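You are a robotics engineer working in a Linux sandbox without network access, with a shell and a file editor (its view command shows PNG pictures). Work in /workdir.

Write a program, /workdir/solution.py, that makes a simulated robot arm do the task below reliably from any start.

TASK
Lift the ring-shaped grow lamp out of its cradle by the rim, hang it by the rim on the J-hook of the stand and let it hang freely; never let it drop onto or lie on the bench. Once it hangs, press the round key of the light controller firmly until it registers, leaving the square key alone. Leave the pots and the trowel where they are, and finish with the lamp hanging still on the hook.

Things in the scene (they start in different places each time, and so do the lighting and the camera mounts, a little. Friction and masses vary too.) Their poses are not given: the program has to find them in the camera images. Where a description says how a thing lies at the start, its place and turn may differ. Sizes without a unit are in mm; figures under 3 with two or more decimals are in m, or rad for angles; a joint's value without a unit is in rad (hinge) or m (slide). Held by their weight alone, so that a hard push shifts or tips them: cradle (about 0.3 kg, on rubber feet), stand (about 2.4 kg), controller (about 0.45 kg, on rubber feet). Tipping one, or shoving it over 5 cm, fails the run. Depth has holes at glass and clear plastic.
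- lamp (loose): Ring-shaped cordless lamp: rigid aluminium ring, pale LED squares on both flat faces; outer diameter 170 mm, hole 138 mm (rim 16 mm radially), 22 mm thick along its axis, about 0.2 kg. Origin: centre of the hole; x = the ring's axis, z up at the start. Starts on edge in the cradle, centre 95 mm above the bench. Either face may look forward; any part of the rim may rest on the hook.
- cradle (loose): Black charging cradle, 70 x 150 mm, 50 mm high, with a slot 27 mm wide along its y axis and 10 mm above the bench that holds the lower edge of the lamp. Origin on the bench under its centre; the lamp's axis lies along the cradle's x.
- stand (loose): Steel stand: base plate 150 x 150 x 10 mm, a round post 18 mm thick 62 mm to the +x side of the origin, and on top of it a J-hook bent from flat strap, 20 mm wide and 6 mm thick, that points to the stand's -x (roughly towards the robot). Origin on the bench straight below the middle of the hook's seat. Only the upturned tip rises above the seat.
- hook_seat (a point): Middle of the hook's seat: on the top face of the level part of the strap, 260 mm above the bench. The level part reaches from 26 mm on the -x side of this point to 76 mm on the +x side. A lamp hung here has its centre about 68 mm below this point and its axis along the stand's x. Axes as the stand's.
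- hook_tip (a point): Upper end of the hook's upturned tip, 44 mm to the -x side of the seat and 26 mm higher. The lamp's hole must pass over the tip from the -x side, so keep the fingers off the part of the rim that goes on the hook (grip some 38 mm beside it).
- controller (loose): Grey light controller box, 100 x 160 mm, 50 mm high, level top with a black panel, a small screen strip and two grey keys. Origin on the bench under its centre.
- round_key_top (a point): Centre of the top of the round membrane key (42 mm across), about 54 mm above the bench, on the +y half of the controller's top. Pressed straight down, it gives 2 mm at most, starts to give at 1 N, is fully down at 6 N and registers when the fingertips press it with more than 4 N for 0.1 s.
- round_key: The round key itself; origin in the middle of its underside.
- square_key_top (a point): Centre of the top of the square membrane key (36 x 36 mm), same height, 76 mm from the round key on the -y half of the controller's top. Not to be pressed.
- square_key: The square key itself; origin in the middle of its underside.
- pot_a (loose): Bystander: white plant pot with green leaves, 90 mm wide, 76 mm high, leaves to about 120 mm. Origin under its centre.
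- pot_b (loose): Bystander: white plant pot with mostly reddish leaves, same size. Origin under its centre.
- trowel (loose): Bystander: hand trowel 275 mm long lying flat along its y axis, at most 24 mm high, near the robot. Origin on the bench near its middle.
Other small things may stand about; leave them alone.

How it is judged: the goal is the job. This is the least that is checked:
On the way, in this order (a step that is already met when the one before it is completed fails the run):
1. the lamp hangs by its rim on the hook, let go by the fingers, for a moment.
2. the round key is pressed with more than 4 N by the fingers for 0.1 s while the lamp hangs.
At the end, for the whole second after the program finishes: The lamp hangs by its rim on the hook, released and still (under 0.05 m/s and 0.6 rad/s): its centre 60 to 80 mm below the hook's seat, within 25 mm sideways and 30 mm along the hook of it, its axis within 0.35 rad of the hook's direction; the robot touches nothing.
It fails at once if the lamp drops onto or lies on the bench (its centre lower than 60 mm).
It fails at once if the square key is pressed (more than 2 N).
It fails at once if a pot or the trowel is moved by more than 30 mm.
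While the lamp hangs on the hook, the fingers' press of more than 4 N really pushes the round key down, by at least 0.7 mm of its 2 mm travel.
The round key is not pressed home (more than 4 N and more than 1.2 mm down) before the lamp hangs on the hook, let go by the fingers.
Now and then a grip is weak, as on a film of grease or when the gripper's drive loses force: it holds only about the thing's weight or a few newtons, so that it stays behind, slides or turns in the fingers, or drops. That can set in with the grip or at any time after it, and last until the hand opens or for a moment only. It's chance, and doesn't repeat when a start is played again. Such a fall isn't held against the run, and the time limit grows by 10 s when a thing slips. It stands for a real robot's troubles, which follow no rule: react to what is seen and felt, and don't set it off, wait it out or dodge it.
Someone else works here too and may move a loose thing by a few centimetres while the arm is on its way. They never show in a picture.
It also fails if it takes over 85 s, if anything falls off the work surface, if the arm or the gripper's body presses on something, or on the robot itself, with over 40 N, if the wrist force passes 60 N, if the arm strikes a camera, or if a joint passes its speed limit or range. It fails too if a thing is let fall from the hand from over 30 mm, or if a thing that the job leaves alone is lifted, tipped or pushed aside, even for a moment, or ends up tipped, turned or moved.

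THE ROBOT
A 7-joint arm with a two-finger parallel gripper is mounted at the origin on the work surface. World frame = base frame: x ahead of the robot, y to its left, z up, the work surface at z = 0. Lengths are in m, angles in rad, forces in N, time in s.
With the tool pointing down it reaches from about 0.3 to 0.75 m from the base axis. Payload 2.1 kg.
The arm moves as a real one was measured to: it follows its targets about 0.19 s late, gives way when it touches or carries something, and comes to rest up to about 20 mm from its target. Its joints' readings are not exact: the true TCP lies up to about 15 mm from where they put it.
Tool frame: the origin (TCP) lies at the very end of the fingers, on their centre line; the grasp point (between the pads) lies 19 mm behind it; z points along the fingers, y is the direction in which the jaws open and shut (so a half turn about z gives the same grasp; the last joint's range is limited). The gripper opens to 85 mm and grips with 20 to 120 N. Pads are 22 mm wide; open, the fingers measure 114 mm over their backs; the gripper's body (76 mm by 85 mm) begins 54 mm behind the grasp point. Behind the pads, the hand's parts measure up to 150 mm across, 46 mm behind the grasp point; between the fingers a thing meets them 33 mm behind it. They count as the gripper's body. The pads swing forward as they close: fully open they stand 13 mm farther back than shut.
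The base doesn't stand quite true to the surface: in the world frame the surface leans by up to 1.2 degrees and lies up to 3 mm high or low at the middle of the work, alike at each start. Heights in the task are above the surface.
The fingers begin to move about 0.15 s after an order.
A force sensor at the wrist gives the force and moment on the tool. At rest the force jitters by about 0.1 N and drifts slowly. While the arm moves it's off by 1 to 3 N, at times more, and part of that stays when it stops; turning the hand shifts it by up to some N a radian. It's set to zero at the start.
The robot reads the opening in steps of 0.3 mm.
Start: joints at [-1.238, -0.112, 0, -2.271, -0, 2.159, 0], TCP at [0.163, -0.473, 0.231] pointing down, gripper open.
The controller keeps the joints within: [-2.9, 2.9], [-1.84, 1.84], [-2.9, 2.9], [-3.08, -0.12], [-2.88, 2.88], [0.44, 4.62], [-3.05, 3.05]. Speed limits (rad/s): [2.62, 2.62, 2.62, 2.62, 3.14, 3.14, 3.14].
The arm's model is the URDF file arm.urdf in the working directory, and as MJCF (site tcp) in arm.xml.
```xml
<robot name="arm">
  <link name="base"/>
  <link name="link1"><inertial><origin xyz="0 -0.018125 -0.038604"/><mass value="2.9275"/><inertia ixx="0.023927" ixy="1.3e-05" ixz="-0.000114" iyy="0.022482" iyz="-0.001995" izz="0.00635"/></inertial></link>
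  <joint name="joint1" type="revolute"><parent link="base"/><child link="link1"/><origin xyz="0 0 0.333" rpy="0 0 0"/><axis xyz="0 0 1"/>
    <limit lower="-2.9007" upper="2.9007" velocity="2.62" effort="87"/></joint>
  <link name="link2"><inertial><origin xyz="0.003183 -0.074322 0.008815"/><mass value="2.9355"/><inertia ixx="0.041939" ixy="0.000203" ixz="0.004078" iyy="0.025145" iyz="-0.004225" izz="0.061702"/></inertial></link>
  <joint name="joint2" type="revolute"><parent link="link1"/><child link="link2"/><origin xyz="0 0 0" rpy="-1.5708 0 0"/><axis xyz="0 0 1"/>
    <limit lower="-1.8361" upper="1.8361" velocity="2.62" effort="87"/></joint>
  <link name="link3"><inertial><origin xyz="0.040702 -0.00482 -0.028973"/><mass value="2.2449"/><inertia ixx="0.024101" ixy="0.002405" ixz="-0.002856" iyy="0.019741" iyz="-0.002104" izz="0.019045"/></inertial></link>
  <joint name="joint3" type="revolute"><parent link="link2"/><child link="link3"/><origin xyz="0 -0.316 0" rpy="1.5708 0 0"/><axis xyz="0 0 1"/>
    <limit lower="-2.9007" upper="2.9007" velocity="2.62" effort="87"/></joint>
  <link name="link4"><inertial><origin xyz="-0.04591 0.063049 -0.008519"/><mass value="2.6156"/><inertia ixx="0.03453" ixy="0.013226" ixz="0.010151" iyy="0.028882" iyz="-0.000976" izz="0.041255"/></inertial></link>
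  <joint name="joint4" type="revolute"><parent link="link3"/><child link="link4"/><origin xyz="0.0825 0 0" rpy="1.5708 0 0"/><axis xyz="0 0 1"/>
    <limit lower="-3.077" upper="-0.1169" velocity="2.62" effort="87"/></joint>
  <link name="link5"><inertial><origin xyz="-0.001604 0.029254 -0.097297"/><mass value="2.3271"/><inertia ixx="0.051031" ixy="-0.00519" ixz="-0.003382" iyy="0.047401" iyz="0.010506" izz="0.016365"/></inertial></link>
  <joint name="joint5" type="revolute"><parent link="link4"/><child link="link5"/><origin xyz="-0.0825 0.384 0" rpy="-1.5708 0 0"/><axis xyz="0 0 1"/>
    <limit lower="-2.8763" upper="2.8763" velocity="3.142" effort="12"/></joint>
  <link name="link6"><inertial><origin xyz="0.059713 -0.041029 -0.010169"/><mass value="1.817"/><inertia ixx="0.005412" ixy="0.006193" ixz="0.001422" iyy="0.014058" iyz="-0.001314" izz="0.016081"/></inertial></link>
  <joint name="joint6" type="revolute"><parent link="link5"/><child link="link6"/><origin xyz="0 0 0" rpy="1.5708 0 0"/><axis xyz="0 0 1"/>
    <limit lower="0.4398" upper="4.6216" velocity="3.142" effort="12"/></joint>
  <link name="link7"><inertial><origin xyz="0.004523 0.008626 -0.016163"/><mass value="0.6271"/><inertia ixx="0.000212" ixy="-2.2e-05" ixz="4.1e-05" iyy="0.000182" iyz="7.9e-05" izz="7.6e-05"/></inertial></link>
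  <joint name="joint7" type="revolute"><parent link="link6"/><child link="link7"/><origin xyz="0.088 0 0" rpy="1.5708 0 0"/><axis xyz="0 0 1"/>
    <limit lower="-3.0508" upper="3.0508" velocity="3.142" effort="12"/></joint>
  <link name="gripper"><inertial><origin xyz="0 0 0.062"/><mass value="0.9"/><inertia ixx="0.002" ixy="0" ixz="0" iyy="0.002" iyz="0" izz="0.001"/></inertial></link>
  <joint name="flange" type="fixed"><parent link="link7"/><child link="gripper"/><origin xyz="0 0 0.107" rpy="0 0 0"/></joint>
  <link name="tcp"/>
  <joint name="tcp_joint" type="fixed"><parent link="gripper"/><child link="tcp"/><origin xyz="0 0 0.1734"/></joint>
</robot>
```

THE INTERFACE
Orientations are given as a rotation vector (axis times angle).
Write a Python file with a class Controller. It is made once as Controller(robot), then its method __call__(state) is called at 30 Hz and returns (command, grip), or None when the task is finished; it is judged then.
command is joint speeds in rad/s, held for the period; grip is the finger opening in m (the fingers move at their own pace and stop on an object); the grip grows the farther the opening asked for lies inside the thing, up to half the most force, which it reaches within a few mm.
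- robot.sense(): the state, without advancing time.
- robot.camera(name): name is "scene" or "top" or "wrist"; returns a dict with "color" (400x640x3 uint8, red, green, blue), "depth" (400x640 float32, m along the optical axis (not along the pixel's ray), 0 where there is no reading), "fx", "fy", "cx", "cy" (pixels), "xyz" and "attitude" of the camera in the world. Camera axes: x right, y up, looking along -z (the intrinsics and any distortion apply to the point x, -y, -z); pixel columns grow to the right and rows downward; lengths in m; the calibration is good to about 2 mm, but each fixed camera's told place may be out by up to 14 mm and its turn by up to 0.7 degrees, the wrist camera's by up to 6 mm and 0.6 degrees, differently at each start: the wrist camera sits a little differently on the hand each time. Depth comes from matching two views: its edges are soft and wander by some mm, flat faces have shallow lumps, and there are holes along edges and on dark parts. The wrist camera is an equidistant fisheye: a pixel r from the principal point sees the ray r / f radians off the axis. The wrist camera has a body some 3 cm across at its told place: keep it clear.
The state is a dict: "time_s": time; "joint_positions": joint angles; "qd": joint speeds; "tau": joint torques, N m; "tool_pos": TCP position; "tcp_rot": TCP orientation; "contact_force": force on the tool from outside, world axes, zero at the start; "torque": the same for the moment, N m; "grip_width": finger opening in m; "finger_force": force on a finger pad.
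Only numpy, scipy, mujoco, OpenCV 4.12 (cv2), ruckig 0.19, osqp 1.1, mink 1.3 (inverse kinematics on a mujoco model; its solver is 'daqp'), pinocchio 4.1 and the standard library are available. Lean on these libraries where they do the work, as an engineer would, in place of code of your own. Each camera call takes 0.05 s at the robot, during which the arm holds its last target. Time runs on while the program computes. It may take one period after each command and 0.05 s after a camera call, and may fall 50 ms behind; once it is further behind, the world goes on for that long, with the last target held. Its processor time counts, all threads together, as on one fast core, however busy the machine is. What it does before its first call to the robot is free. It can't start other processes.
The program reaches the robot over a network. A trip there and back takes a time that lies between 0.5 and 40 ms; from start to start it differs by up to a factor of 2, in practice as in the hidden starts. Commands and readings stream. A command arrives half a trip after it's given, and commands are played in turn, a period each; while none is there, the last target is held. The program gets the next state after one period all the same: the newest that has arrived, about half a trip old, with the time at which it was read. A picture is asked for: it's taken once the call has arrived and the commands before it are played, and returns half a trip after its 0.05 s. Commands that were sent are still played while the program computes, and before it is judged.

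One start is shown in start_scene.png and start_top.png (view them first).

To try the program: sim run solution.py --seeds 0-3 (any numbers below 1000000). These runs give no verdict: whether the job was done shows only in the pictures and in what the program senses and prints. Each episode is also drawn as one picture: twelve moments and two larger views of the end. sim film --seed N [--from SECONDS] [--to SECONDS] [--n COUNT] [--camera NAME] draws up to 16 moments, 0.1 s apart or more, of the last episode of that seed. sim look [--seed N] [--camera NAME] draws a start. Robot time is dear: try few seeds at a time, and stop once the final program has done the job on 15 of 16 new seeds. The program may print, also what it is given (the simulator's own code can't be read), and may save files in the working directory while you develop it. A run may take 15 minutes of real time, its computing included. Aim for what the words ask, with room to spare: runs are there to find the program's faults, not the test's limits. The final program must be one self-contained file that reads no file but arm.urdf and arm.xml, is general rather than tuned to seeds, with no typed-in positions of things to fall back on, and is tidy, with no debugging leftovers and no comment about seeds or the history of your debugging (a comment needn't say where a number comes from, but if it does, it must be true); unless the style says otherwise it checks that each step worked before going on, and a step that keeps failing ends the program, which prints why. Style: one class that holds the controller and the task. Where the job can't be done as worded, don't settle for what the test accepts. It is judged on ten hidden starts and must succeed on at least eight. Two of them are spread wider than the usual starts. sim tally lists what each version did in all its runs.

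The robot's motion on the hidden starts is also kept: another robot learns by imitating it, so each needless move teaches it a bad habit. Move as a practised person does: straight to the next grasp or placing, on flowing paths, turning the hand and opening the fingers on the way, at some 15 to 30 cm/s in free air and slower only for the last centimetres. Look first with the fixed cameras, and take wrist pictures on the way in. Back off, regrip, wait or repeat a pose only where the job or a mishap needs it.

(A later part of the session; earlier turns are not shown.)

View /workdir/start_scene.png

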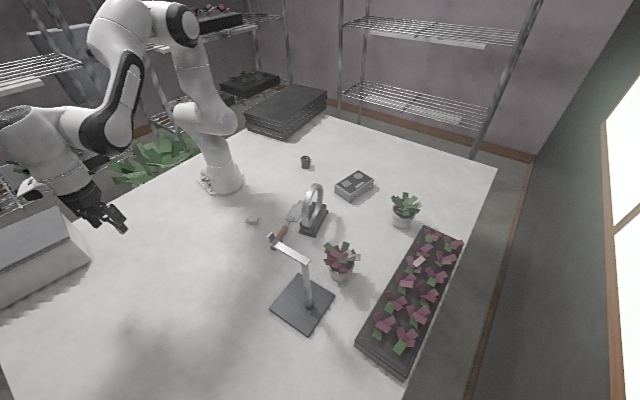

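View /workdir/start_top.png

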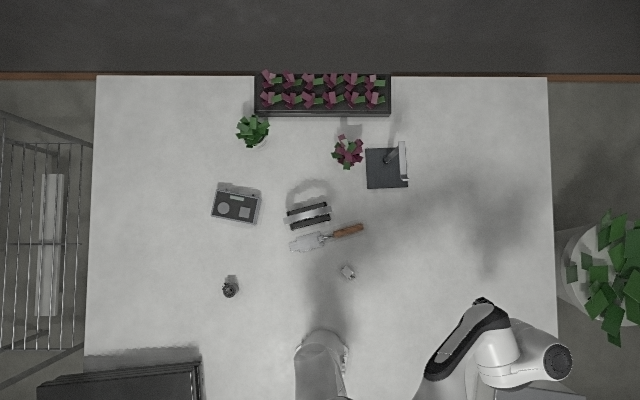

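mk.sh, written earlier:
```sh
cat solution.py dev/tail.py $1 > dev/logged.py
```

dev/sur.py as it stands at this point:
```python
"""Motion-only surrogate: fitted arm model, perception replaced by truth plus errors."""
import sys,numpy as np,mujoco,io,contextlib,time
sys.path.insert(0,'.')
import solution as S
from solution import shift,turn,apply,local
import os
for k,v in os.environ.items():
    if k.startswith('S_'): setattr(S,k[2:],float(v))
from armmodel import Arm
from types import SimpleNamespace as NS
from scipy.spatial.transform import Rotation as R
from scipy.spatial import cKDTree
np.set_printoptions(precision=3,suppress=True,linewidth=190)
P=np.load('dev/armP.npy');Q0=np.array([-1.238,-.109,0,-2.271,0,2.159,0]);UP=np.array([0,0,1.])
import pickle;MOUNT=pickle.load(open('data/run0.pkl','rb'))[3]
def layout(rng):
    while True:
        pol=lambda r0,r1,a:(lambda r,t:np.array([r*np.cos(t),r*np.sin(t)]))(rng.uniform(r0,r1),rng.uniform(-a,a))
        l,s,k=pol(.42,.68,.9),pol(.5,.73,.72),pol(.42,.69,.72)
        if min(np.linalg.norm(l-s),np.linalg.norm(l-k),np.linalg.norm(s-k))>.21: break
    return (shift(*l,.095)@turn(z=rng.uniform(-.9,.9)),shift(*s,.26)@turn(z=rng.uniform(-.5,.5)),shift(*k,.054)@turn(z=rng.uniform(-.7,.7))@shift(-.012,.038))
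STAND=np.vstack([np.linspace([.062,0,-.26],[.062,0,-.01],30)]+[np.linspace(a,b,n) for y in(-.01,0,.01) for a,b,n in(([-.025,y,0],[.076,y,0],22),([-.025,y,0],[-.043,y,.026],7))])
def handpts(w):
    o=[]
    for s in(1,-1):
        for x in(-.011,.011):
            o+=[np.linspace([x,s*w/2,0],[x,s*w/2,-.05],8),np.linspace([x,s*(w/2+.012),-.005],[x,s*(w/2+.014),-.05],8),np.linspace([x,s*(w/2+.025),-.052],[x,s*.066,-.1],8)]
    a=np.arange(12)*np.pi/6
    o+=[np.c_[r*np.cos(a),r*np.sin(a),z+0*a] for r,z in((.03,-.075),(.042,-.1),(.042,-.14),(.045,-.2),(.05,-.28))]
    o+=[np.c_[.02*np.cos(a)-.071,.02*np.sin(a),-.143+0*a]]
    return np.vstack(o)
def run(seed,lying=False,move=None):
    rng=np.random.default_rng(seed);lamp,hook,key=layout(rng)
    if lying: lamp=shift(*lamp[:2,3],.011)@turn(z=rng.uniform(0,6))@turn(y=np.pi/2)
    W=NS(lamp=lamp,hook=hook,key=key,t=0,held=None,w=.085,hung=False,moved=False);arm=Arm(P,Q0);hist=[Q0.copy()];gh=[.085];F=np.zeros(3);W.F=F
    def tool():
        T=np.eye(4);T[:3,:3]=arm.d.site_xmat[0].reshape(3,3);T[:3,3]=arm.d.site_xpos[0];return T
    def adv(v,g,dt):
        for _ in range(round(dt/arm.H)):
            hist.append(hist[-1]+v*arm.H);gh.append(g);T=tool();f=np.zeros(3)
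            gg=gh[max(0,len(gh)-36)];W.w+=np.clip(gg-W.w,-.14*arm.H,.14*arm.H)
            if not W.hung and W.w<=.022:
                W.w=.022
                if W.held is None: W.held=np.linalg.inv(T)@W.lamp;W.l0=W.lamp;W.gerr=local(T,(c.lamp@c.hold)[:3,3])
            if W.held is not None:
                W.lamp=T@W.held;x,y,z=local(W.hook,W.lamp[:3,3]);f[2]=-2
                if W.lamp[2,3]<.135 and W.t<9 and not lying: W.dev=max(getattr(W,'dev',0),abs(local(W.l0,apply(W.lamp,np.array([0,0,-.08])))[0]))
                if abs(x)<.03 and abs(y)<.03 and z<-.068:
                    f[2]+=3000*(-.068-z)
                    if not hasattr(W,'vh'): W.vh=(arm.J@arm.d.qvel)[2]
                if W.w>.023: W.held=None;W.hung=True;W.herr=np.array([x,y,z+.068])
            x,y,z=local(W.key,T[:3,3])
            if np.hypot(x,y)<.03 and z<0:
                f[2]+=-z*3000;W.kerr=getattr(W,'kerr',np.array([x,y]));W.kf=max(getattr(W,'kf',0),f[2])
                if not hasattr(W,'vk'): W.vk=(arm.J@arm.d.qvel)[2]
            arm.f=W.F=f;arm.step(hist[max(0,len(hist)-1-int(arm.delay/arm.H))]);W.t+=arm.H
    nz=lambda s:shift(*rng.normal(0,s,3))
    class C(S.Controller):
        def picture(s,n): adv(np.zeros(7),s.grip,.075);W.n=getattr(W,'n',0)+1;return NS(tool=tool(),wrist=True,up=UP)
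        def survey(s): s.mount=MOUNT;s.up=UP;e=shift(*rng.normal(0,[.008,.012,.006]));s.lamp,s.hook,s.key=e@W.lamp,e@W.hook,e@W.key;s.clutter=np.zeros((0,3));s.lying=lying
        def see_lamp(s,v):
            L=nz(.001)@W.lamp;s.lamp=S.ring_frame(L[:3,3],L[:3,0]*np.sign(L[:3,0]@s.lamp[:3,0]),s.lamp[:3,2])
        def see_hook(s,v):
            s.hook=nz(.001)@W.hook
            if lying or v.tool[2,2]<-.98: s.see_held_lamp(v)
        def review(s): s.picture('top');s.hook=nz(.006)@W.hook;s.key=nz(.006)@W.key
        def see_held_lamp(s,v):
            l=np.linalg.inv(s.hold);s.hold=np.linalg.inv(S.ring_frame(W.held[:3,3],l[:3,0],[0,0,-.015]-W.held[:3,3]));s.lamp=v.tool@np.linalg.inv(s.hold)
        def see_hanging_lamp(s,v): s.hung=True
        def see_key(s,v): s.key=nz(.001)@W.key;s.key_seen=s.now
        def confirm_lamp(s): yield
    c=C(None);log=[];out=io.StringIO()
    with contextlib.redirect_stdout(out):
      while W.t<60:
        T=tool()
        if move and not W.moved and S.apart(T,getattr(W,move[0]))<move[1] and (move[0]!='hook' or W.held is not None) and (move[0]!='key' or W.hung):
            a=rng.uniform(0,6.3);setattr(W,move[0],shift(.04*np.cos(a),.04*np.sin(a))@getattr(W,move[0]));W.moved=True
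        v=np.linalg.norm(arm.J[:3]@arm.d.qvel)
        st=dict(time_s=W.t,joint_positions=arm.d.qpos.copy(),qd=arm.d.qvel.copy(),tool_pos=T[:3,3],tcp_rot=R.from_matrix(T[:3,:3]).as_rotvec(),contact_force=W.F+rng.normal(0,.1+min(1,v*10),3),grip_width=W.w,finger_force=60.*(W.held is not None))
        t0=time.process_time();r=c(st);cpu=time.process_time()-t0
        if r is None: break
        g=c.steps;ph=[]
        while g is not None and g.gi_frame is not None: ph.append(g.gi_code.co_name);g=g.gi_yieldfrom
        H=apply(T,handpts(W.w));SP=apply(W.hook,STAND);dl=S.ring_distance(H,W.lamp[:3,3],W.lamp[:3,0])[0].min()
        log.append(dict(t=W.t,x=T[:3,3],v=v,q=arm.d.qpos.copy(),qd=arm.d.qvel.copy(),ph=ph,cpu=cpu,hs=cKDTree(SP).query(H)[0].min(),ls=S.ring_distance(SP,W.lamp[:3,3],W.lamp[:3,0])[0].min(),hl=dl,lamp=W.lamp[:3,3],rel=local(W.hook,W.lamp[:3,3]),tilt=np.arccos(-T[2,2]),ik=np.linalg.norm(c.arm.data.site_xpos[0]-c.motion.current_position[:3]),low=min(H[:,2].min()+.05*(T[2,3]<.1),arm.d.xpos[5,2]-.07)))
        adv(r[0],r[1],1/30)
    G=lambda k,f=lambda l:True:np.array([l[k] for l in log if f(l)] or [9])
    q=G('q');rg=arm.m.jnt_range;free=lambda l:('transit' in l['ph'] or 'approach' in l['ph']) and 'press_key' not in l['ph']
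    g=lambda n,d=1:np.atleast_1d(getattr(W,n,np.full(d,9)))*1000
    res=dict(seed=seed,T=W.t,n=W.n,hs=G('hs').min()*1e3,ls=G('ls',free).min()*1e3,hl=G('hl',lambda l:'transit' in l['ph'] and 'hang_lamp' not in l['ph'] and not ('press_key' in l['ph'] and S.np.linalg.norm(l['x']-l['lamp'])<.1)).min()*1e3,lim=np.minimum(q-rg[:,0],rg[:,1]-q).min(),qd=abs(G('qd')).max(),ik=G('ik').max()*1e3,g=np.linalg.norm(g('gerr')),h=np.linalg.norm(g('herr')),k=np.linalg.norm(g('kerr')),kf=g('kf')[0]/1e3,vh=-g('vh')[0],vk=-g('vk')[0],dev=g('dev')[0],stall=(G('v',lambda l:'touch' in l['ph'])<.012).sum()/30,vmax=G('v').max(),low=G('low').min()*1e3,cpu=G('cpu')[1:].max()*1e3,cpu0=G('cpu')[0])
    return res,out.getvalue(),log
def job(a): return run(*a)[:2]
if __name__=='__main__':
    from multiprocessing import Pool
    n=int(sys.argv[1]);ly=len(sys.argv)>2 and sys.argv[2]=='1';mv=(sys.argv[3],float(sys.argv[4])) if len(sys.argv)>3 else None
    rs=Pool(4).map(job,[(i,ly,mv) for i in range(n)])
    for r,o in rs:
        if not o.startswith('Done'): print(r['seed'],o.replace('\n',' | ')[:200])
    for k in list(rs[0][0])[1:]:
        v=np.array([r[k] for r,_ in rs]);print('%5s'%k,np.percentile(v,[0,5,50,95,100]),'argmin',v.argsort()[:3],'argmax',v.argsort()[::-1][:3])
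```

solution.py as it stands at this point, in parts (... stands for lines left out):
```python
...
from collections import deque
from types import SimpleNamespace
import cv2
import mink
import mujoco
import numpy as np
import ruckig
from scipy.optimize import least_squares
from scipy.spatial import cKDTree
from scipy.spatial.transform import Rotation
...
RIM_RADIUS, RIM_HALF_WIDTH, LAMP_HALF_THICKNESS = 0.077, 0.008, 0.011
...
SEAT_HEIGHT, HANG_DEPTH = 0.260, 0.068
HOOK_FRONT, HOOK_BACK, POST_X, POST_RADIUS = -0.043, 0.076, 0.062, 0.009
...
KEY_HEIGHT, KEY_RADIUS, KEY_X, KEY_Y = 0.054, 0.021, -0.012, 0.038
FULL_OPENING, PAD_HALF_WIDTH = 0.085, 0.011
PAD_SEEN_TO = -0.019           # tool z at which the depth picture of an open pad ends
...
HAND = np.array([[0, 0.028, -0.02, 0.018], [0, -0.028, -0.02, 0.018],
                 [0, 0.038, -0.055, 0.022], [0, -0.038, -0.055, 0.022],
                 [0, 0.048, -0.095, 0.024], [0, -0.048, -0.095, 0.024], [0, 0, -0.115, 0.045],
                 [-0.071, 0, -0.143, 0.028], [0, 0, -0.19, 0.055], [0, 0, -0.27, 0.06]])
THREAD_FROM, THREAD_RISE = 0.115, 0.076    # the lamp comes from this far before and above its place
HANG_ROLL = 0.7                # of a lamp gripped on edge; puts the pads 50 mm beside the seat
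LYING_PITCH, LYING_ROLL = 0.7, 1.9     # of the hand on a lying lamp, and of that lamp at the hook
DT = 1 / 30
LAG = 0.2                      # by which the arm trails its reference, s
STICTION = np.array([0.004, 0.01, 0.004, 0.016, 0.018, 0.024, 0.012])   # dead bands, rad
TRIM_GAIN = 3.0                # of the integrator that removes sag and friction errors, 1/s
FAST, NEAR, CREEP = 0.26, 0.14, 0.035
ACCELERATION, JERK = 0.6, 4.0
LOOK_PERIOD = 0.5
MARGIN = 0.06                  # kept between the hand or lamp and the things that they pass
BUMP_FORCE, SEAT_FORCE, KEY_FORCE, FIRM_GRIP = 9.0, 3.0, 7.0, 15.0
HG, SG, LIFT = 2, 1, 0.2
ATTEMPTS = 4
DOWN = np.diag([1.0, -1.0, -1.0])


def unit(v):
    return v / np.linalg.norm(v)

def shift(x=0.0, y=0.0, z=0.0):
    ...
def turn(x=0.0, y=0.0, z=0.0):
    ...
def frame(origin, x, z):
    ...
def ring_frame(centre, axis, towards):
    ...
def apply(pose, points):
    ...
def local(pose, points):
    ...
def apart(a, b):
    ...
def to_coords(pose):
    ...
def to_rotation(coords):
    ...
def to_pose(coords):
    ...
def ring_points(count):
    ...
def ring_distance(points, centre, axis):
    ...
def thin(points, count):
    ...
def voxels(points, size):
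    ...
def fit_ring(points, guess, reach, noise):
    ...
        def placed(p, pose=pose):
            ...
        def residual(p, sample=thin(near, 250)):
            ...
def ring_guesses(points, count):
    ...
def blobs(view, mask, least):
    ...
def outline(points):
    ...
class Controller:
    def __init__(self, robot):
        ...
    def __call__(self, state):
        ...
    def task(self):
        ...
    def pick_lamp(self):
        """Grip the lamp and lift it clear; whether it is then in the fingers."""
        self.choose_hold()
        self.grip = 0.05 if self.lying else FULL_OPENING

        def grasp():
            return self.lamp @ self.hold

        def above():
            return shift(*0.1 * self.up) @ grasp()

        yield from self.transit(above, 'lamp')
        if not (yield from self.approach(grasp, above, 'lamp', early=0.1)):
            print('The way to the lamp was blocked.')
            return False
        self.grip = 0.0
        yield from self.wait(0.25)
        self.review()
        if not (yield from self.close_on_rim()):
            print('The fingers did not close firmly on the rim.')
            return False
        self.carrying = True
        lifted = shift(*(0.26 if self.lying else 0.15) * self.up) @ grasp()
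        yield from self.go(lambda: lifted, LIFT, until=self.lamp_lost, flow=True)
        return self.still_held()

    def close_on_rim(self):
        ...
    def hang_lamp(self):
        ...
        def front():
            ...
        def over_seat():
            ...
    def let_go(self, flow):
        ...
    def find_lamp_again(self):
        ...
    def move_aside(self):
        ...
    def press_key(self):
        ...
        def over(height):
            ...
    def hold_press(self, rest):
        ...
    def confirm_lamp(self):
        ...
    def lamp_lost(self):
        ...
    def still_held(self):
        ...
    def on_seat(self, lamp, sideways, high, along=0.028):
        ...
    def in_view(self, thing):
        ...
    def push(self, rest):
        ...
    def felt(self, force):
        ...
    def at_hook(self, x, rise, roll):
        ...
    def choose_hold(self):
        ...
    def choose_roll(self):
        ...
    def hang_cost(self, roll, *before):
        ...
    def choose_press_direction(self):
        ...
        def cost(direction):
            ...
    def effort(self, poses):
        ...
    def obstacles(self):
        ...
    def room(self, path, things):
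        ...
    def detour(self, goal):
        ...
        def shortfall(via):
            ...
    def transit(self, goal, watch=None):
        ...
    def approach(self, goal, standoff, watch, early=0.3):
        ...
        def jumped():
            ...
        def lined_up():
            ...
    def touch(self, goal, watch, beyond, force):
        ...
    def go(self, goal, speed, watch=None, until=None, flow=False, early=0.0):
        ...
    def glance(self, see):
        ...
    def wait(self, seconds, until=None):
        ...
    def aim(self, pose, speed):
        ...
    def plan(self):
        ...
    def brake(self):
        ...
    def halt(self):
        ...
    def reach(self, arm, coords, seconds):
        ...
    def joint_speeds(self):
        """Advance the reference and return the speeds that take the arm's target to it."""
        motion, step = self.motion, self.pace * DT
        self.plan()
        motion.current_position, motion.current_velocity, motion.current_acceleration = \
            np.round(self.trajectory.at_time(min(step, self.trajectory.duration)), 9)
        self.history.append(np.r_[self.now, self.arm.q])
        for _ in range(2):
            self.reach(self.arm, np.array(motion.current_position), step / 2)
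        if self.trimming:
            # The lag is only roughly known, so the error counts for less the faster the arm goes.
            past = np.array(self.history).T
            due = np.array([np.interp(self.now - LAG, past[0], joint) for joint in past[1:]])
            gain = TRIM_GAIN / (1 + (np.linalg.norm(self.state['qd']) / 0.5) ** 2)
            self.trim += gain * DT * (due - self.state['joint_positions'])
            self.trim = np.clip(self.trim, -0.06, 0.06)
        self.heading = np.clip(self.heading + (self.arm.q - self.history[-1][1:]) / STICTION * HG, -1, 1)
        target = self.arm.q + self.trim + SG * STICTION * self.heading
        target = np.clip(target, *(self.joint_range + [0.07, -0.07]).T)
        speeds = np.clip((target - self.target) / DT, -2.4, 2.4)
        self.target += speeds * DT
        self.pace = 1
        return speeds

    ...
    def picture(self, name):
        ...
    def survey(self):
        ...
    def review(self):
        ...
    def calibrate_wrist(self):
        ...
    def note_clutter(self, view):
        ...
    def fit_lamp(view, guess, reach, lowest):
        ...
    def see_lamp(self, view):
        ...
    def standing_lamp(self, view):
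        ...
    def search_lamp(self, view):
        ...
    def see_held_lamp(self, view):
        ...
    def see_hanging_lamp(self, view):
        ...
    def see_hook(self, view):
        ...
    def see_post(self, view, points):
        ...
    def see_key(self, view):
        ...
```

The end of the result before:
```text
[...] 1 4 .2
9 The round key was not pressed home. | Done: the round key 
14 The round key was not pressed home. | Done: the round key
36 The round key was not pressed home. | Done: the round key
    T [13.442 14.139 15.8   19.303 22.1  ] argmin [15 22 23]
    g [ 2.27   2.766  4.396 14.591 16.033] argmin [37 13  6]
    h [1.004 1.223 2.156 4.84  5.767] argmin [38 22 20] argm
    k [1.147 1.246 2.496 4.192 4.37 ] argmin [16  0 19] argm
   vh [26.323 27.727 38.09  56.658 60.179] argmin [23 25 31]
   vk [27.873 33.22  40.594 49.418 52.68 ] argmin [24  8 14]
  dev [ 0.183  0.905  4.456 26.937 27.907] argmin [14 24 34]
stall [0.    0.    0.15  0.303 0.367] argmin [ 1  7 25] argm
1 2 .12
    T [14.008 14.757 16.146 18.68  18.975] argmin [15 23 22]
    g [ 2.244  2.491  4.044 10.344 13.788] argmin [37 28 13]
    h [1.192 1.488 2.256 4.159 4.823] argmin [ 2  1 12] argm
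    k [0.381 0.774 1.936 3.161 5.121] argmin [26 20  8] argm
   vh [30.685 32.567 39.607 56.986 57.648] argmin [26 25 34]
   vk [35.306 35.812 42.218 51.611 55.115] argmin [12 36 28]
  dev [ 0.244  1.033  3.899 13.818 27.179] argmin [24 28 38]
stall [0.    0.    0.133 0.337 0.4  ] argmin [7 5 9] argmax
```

```bash
cd /workdir; python - <<'E'
s=open('solution.py').read()
import re
s=re.sub(r"STICTION = .*\n","",s);s=re.sub(r"        self.heading = .*\n","",s)
s=s.replace("""        target = self.arm.q + self.trim + SG * STICTION * self.heading
        target = np.clip(target, *""","""        target = np.clip(self.arm.q + self.trim, *""")
s=s.replace("HG, SG, LIFT = 2, 1, 0.2\n","LIFT, CMP = 0.2, 0\n")
s=s.replace("""        yield from self.go(lambda: lifted, LIFT, until=self.lamp_lost, flow=True)
""","""        yield from self.go(lambda: shift(*0.055 * self.up) @ grasp(), LIFT, until=self.lamp_lost,
                           flow=True)
        yield from self.go(lambda: lifted, FAST, until=self.lamp_lost, flow=True)
""")
open('solution.py','w').write(s)
s=open('dev/sur.py').read()
s=s.replace("dev=g('dev')[0],","dev=g('dev')[0],gy=abs(g('gerr',3)[1]),gz=g('gerr',3)[2],")
open('dev/sur.py','w').write(s)
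E
export OMP_NUM_THREADS=1; for c in .2 .12 .08; do echo $c; S_LIFT=$c python dev/sur.py 40 | grep -E "^ *(T|g|gy|gz|dev|[0-9]+) " | cut -c1-60; done
```

```text
.2
    T [13.625 14.317 15.621 17.909 18.442] argmin [15 23 22]
    g [2.853 3.494 4.585 5.802 5.954] argmin [24 25 32] argm
  dev [0.382 0.947 3.058 5.297 6.612] argmin [ 9 23  7] argm
   gy [0.129 0.463 2.122 3.901 4.781] argmin [32 34  8] argm
   gz [-4.683 -4.41  -2.944  0.591  1.494] argmin [16 21 38]
.12
    T [13.625 14.28  15.771 17.912 18.508] argmin [15 23  0]
    g [2.853 3.494 4.585 5.802 5.954] argmin [24 25 32] argm
  dev [0.382 1.066 3.207 5.297 6.772] argmin [ 9 23  7] argm
   gy [0.129 0.463 2.122 3.901 4.781] argmin [32 34  8] argm
   gz [-4.683 -4.41  -2.944  0.591  1.494] argmin [16 21 38]
.08
    T [13.892 14.47  15.971 18.155 18.675] argmin [15 23  0]
    g [2.853 3.494 4.585 5.802 5.954] argmin [24 25 32] argm
  dev [0.586 1.375 3.523 5.304 6.937] argmin [23  9 24] argm
   gy [0.129 0.463 2.122 3.901 4.781] argmin [32 34  8] argm
   gz [-4.683 -4.41  -2.944  0.591  1.494] argmin [16 21 38]
```

```bash
cd /workdir; python - <<'E'
s=open('solution.py').read()
s=s.replace("LIFT, CMP = 0.2, 0\n","")
s=s.replace("""        yield from self.go(lambda: shift(*0.055 * self.up) @ grasp(), LIFT, until=self.lamp_lost,
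                           flow=True)
        yield from self.go(lambda: lifted, FAST,""","""        yield from self.go(lambda: lifted, 0.2,""")
open('solution.py','w').write(s)
E
sh dev/mk.sh; sim run dev/logged.py --seeds 4-7; for i in 5 6 7 8; do echo == $i; python dev/an.py $i | grep -v "see_held"; cp dev/o.png dev/p$i.png; done
```

```text
seed 4: ran (19.7 s, 0.05 s of it while the program computed)
  peaks (forces smoothed over 0.04 s; joint_speed as a share of its limit): {'wrist_N': 9.05, 'joint_speed': 0.38}
  printed:
    Done: the round key was pressed and the lamp hangs still on the hook.
    log 7
seed 5: ran (11.36 s)
  peaks (forces smoothed over 0.04 s; joint_speed as a share of its limit): {'wrist_N': 2.65, 'joint_speed': 0.44}
  printed:
    Traceback (most recent call last):
      File "/workdir/dev/logged.py", line 1048, in __call__
        try: r=super().__call__(st)
               ~~~~~~~~~~~~~~~~^^^^
      File "/workdir/dev/logged.py", line 243, in __call__
        next(self.steps)
        ~~~~^^^^^^^^^^^^
      File "/workdir/dev/logged.py", line 262, in task
        yield from self.hang_lamp()
      File "/workdir/dev/logged.py", line 343, in hang_lamp
        yield from self.touch(lambda: self.at_hook(0, 0, roll), 'hook', 0.02, SEAT_FORCE)
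      File "/workdir/dev/logged.py", line 669, in touch
        yield from self.glance(self.see[watch])
      File "/workdir/dev/logged.py", line 702, in glance
        see(self.picture('wrist'))
        ~~~^^^^^^^^^^^^^^^^^^^^^^^
      File "/workdir/dev/logged.py", line 1039, in w
        t=time.process_time();r=f(view)
                                ~^^^^^^
      File "/workdir/dev/logged.py", line 981, in see_hook
        self.see_post(view, view.points[stand & (abs(view.height - 0.195) < 0.05)])
        ~~~~~~~~~~~~~^^^^^^^^^^^^^^^^^^^^^^^^^^^^^^^^^^^^^^^^^^^^^^^^^^^^^^^^^^^^^^
      File "/workdir/dev/logged.py", line 1039, in w
        t=time.process_time();r=f(view)
                                ~^^^^^^
    TypeError: Controller.see_post() missing 1 required positional argument: 'points'
    Traceback (most recent call last):
      File "/workdir/dev/logged.py", line 1048, in __call__
        try: r=super().__call__(st)
               ~~~~~~~~~~~~~~~~^^^^
      File "/workdir/dev/logged.py", line 243, in __call__
        next(self.steps)
        ~~~~^^^^^^^^^^^^
      File "/workdir/dev/logged.py", line 262, in task
        yield from self.hang_lamp()
      File "/workdir/dev/logged.py", line 343, in hang_lamp
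        yield from self.touch(lambda: self.at_hook(0, 0, roll), 'hook', 0.02, SEAT_FORCE)
      File "/workdir/dev/logged.py", line 669, in touch
        yield from self.glance(self.see[watch])
      File "/workdir/dev/logged.py", line 702, in glance
        see(self.picture('wrist'))
        ~~~^^^^^^^^^^^^^^^^^^^^^^^
      File "/workdir/dev/logged.py", line 1039, in w
        t=time.process_time();r=f(view)
                                ~^^^^^^
      File "/workdir/dev/logged.py", line 981, in see_hook
        self.see_post(view, view.points[stand & (abs(view.height - 0.195) < 0.05)])
        ~~~~~~~~~~~~~^^^^^^^^^^^^^^^^^^^^^^^^^^^^^^^^^^^^^^^^^^^^^^^^^^^^^^^^^^^^^^
      File "/workdir/dev/logged.py", line 1039, in w
        t=time.process_time();r=f(view)
                                ~^^^^^^
    TypeError: Controller.see_post() missing 1 required positional argument: 'points'
    
    log 5
seed 6: ran (18.14 s)
  peaks (forces smoothed over 0.04 s; joint_speed as a share of its limit): {'wrist_N': 10.41, 'joint_speed': 0.3}
  printed:
    Done: the round key was pressed and the lamp hangs still on the hook.
    log 8
seed 7: ran (17.61 s)
  peaks (forces smoothed over 0.04 s; joint_speed as a share of its limit): {'wrist_N': 9.36, 'joint_speed': 0.41}
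  printed:
    Done: the round key was pressed and the lamp hangs still on the hook.
    log 6
seed 4 drawn, picture: /workdir/pics/film_22_4.png
seed 5 drawn, picture: /workdir/pics/film_22_5.png
seed 6 drawn, picture: /workdir/pics/film_22_6.png
seed 7 drawn, picture: /workdir/pics/film_22_7.png
4 run
== 5
0.00 pick_lamp:287 transit:622 [ 0.1631 -0.4719  0.2295]
0.00     see_lamp #1 top 0.008 [ 0.3981 -0.3123  0.091 ]   -4
0.00     see_hook #1 top 0.004 [0.5387 0.4225 0.2624]  -24
0.00     see_key #1 top 0.004 [ 0.5085 -0.0559  0.0533]  -11
0.74     see_lamp #2 wrist 0.008 [ 0.3984 -0.33    0.0887]   -8
1.56 pick_lamp:287 transit:623 [ 0.2413 -0.3954  0.2346]
2.12     see_lamp #3 wrist 0.008 [ 0.3972 -0.3257  0.0923]   -8
2.48 pick_lamp:288 approach:637 [ 0.3408 -0.3364  0.2435]
2.67     see_lamp #4 wrist 0.008 [ 0.3973 -0.3242  0.093 ]   -8
3.22     see_lamp #5 wrist 0.004 [ 0.397  -0.3226  0.0934]   -7
3.53 pick_lamp:292 [ 0.3972 -0.3275  0.1583]
3.80 pick_lamp:294 close_on_rim:306 [ 0.3982 -0.3236  0.142 ]
3.80     see_hook #6 top 0.008 [0.5388 0.4112 0.2622]  -23
3.80     see_key #6 top 0.012 [ 0.5096 -0.0665  0.0532]  -13
4.12 pick_lamp:294 close_on_rim:308 [ 0.4001 -0.3238  0.1426]
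4.18 pick_lamp:299 [ 0.4002 -0.3239  0.1433]
4.92 hang_lamp:327 transit:622 [ 0.3968 -0.3217  0.1965]
7.55 hang_lamp:327 transit:623 [0.3642 0.22   0.3172]
7.98 hang_lamp:329 approach:637 [0.3703 0.3293 0.3218]
8.42     see_hook #7 wrist 0.016 [0.5489 0.4082 0.2696]  -25 lamp in hook [-0.1262 -0.0288  0.0029]
8.97     see_hook #8 wrist 0.004 [0.5463 0.4108 0.2672]  -25 lamp in hook [-0.06    0.0222 -0.0032]
9.12 hang_lamp:342 [0.5056 0.4216 0.3074]
9.48 hang_lamp:343 touch:671 [0.5289 0.395  0.3011]
9.68 hang_lamp:343 touch:669 [0.5304 0.3867 0.2848]
9.72  [0.5303 0.3857 0.2811]
cpu [(0.0, 0.125)]
== 6
0.00 pick_lamp:287 transit:622 [ 0.1631 -0.4719  0.2295]
0.00     see_lamp #1 top 0.008 [ 0.4854 -0.3589  0.0903]  -43
0.00     see_hook #1 top 0.004 [0.6721 0.0363 0.2611]   16
0.00     see_key #1 top 0.004 [0.6189 0.3131 0.0576]  -30
0.84     see_lamp #2 wrist 0.011 [ 0.4773 -0.3747  0.0915]  -45
1.18 pick_lamp:287 transit:623 [ 0.2581 -0.432   0.2332]
1.75 pick_lamp:288 approach:637 [ 0.3597 -0.4047  0.2401]
1.88     see_lamp #3 wrist 0.020 [ 0.4725 -0.3776  0.1088]  -45
2.43 pick_lamp:288 approach:640 [ 0.4705 -0.3786  0.2086]
2.43     see_lamp #4 wrist 0.004 [ 0.4788 -0.3675  0.0951]  -45
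3.02 pick_lamp:288 approach:637 [ 0.4781 -0.3776  0.1624]
3.15     see_lamp #5 wrist 0.000 [ 0.4788 -0.3675  0.0951]  -45
3.70     see_lamp #6 wrist 0.008 [ 0.4786 -0.3671  0.0952]  -43
4.05 pick_lamp:292 [ 0.472  -0.363   0.1777]
4.32 pick_lamp:294 close_on_rim:306 [ 0.4753 -0.363   0.1453]
4.32     see_hook #7 top 0.012 [0.6652 0.0275 0.2606]   16
4.32     see_key #7 top 0.012 [0.6125 0.3057 0.0575]  -29
4.63 pick_lamp:294 close_on_rim:308 [ 0.4782 -0.3651  0.1442]
4.67 pick_lamp:299 [ 0.4785 -0.3654  0.1443]
5.40 hang_lamp:327 transit:622 [ 0.4788 -0.3679  0.2   ]
6.20 hang_lamp:327 transit:623 [ 0.4904 -0.2961  0.3033]
6.87 hang_lamp:329 approach:637 [ 0.5094 -0.123   0.3114]
7.33     see_hook #8 wrist 0.016 [0.6821 0.0209 0.2658]   15 lamp in hook [-0.1513  0.0024  0.0038]
7.88     see_hook #9 wrist 0.008 [0.6794 0.0266 0.2681]   15 lamp in hook [-0.0736 -0.0051 -0.0017]
8.15 hang_lamp:342 [0.635  0.0358 0.3056]
8.55 hang_lamp:343 touch:671 [0.6645 0.0576 0.2979]
8.72 hang_lamp:343 touch:669 [0.6661 0.0561 0.2864]
8.75 hang_lamp:343 touch:671 [0.6662 0.0556 0.2835]
8.75     see_hook #10 wrist 0.003 [0.6791 0.032  0.2679]   15 lamp in hook [-0.0073 -0.0059 -0.024 ]
9.76 hang_lamp:359 let_go:365 [0.6732 0.0621 0.2359]
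9.76     see_hook #11 wrist 0.004 [0.6774 0.0332 0.2672]   15 lamp in hook [-0.0008 -0.0029 -0.0686]
10.11 hang_lamp:359 let_go:368 [0.6739 0.0617 0.235 ]
10.64 hang_lamp:360 [0.6738 0.0663 0.2396]
10.68 press_key:415 transit:622 [0.6742 0.0677 0.2436]
10.68     see_hanging_lamp #12 wrist 0.005 [0.68   0.0307 0.1986]   15 HUNG
11.29 press_key:415 transit:623 [0.6527 0.1233 0.3337]
11.79 press_key:416 approach:637 [0.6294 0.2181 0.2764]
12.03 press_key:416 approach:640 [0.6224 0.2585 0.2278]
12.03     see_key #13 wrist 0.008 [0.6359 0.3076 0.0623]  -33 HUNG
12.34 press_key:416 approach:637 [0.6171 0.2897 0.1858]
12.57     see_key #14 wrist 0.008 [0.6325 0.3087 0.0618]  -33 HUNG
12.89 press_key:419 touch:671 [0.6244 0.3071 0.1378]
13.09 press_key:419 touch:669 [0.6277 0.3078 0.1073]
13.12 press_key:419 touch:671 [0.6282 0.3077 0.1023]
13.12     see_key #15 wrist 0.008 [0.6316 0.31   0.0617]  -32 HUNG
14.20 press_key:420 hold_press:446 [0.6333 0.3092 0.0589]
14.77 press_key:424 [0.6333 0.3092 0.0589]
15.67 confirm_lamp:463 [0.6434 0.3143 0.1147]
15.67     see_key #16 wrist 0.008 [0.6316 0.31   0.0615]  -32 HUNG
15.99  [0.6423 0.3138 0.1268]
cpu [(0.0, 0.124), (15.67, 0.067)]
== 7
0.00 pick_lamp:287 transit:622 [ 0.1631 -0.4719  0.2295]
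0.00     see_lamp #1 top 0.011 [0.5588 0.2572 0.0959]  -19
0.00     see_hook #1 top 0.004 [ 0.6641 -0.1234  0.2562]  -18
0.00     see_key #1 top 0.005 [ 0.5166 -0.3506  0.0503]  -21
2.10 pick_lamp:287 transit:623 [ 0.3119 -0.1384  0.2356]
3.43 pick_lamp:288 approach:637 [0.4697 0.1547 0.2487]
3.57     see_lamp #2 wrist 0.012 [0.5691 0.2291 0.1055]  -20
4.12 pick_lamp:288 approach:640 [0.5364 0.2543 0.2131]
4.12     see_lamp #3 wrist 0.008 [0.5744 0.2465 0.1022]  -19
4.84 pick_lamp:288 approach:637 [0.5645 0.2407 0.1642]
5.01     see_lamp #4 wrist 0.004 [0.5744 0.2465 0.1022]  -19
5.56     see_lamp #5 wrist 0.004 [0.5743 0.247  0.1015]  -22
5.94 pick_lamp:292 [0.5651 0.2425 0.1732]
6.21 pick_lamp:294 close_on_rim:306 [0.5674 0.2427 0.1485]
6.21     see_hook #6 top 0.012 [ 0.6801 -0.1332  0.2561]  -18
6.21     see_key #6 top 0.012 [ 0.5334 -0.3612  0.0502]  -21
6.53 pick_lamp:294 close_on_rim:308 [0.5723 0.2451 0.1521]
6.59 pick_lamp:299 [0.5732 0.2458 0.1531]
7.33 hang_lamp:327 transit:622 [0.5781 0.2501 0.2029]
8.09 hang_lamp:327 transit:623 [0.5678 0.1832 0.3113]
8.59     see_hook #7 wrist 0.012 [ 0.6688 -0.1364  0.2674]  -20 lamp in hook [-0.1653  0.1252 -0.0026]
8.71 hang_lamp:329 approach:637 [0.5566 0.0141 0.3134]
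9.14     see_hook #8 wrist 0.008 [ 0.6703 -0.1395  0.2657]  -19 lamp in hook [-0.1278  0.017   0.0032]
9.69     see_hook #9 wrist 0.004 [ 0.6745 -0.1356  0.2674]  -19 lamp in hook [-0.0632 -0.0063  0.0008]
9.82 hang_lamp:342 [ 0.6313 -0.1011  0.3107]
10.22 hang_lamp:343 touch:671 [ 0.6751 -0.1043  0.2999]
10.38 hang_lamp:343 touch:669 [ 0.6799 -0.1048  0.2865]
10.42 hang_lamp:343 touch:671 [ 0.6798 -0.1051  0.2834]
10.42     see_hook #10 wrist 0.004 [ 0.6757 -0.1317  0.2669]  -18 lamp in hook [-0.0056 -0.0055 -0.0266]
11.40 hang_lamp:359 let_go:365 [ 0.6908 -0.1017  0.2367]
11.40     see_hook #11 wrist 0.004 [ 0.6749 -0.1291  0.2663]  -18 lamp in hook [ 0.0023 -0.0024 -0.0688]
11.75 hang_lamp:359 let_go:368 [ 0.6912 -0.1018  0.2354]
12.28 hang_lamp:360 [ 0.6931 -0.097   0.2411]
12.32 press_key:415 transit:622 [ 0.6935 -0.0956  0.2455]
12.32     see_hanging_lamp #12 wrist 0.004 [ 0.6794 -0.1333  0.1976]  -18 HUNG
12.87     see_key #13 wrist 0.004 [ 0.5382 -0.3653  0.0594]  -21 HUNG
12.98 press_key:415 transit:623 [ 0.6823 -0.0861  0.3433]
13.42     see_key #14 wrist 0.008 [ 0.537  -0.3675  0.0584]  -24 HUNG
13.97     see_key #15 wrist 0.008 [ 0.5326 -0.3677  0.0569]  -24 HUNG
14.12 press_key:416 approach:637 [ 0.5762 -0.2895  0.2569]
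14.52     see_key #16 wrist 0.006 [ 0.5296 -0.3673  0.0551]  -23 HUNG
15.07 press_key:419 touch:671 [ 0.5359 -0.3557  0.1343]
15.07     see_key #17 wrist 0.008 [ 0.5297 -0.3657  0.0546]  -22 HUNG
15.29 press_key:419 touch:669 [ 0.5325 -0.3611  0.1014]
15.32 press_key:419 touch:671 [ 0.5319 -0.362   0.0973]
15.32     see_key #18 wrist 0.008 [ 0.5297 -0.3657  0.0544]  -22 HUNG
16.44 press_key:420 hold_press:446 [ 0.5314 -0.3645  0.0519]
16.68 press_key:424 [ 0.5314 -0.3645  0.0518]
17.57 confirm_lamp:463 [ 0.5389 -0.3695  0.1017]
17.57     see_key #19 wrist 0.008 [ 0.5297 -0.3657  0.0542]  -22 HUNG
18.05  [ 0.5377 -0.3681  0.1186]
cpu [(0.0, 0.128), (17.57, 0.076)]
== 8
0.00 pick_lamp:287 transit:622 [ 0.1631 -0.4719  0.2295]
0.00     see_lamp #1 top 0.008 [ 0.5478 -0.2485  0.0939]   -6
0.00     see_hook #1 top 0.004 [0.6108 0.2656 0.2572]   -9
0.00     see_key #1 top 0.004 [0.4985 0.077  0.0538]   35
1.07 pick_lamp:287 transit:623 [ 0.269  -0.4037  0.2327]
1.31     see_lamp #2 wrist 0.005 [ 0.5482 -0.2657  0.0913]   -9
1.85 pick_lamp:288 approach:637 [ 0.4304 -0.3102  0.2453]
1.85     see_lamp #3 wrist 0.004 [ 0.5486 -0.2625  0.0942]   -9
2.39     see_lamp #4 wrist 0.010 [ 0.5487 -0.2597  0.0955]   -9
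2.87 pick_lamp:292 [ 0.5528 -0.2657  0.1686]
3.13 pick_lamp:294 close_on_rim:306 [ 0.5522 -0.2583  0.146 ]
3.13     see_hook #5 top 0.012 [0.6122 0.2553 0.2586]  -10
3.13     see_key #5 top 0.016 [0.4993 0.0658 0.0538]   35
3.44 pick_lamp:294 close_on_rim:308 [ 0.5526 -0.2595  0.1452]
3.51 pick_lamp:299 [ 0.5521 -0.26    0.1459]
4.24 hang_lamp:327 transit:622 [ 0.5468 -0.2584  0.2008]
6.01 hang_lamp:327 transit:623 [0.4971 0.0674 0.3086]
6.31 hang_lamp:329 approach:637 [0.4825 0.1415 0.3102]
6.38     see_hook #6 wrist 0.012 [0.6279 0.2536 0.2669]  -11 lamp in hook [-0.1302 -0.1133 -0.0011]
6.92     see_hook #7 wrist 0.012 [0.6253 0.257  0.2677]  -11 lamp in hook [-0.1159 -0.0035  0.0002]
7.41 hang_lamp:342 [0.5736 0.2514 0.3093]
7.81 hang_lamp:343 touch:671 [0.6121 0.2232 0.2997]
7.97 hang_lamp:343 touch:669 [0.6193 0.2234 0.2848]
8.01 hang_lamp:343 touch:671 [0.6205 0.2237 0.2814]
8.01     see_hook #8 wrist 0.004 [0.6213 0.2574 0.2629]  -10 lamp in hook [ 0.0039 -0.0006 -0.0222]
9.32 hang_lamp:359 let_go:365 [0.618  0.2262 0.2311]
9.32     see_hook #9 wrist 0.000 [0.6217 0.2579 0.2626]  -10 lamp in hook [-0.0028  0.0015 -0.0689]
9.66 hang_lamp:359 let_go:368 [0.6181 0.2265 0.229 ]
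10.22 hang_lamp:360 [0.6216 0.2197 0.2295]
10.26 press_key:415 transit:622 [0.6223 0.2185 0.2338]
10.26     see_hanging_lamp #10 wrist 0.004 [0.6187 0.2592 0.1937]  -11 HUNG
10.93 press_key:415 transit:623 [0.5958 0.1676 0.3292]
11.37 press_key:416 approach:637 [0.5503 0.1204 0.2654]
11.47     see_key #11 wrist 0.008 [0.4993 0.0658 0.0538]   35 HUNG
12.02     see_key #12 wrist 0.004 [0.509  0.0737 0.0576]   34 HUNG
12.33 press_key:419 touch:671 [0.5033 0.0749 0.1323]
12.53 press_key:419 touch:669 [0.5041 0.0742 0.1032]
12.57 press_key:419 touch:671 [0.5042 0.0743 0.0985]
12.57     see_key #13 wrist 0.008 [0.509  0.0737 0.0576]   34 HUNG
13.62 press_key:420 hold_press:446 [0.508  0.0744 0.0548]
13.85 press_key:424 [0.5082 0.0744 0.0549]
14.75 confirm_lamp:463 [0.5203 0.0763 0.1095]
14.75     see_key #14 wrist 0.008 [0.509  0.0737 0.0576]   34 HUNG
16.53  [0.5078 0.0746 0.1245]
cpu [(0.0, 0.124), (14.75, 0.097)]
```

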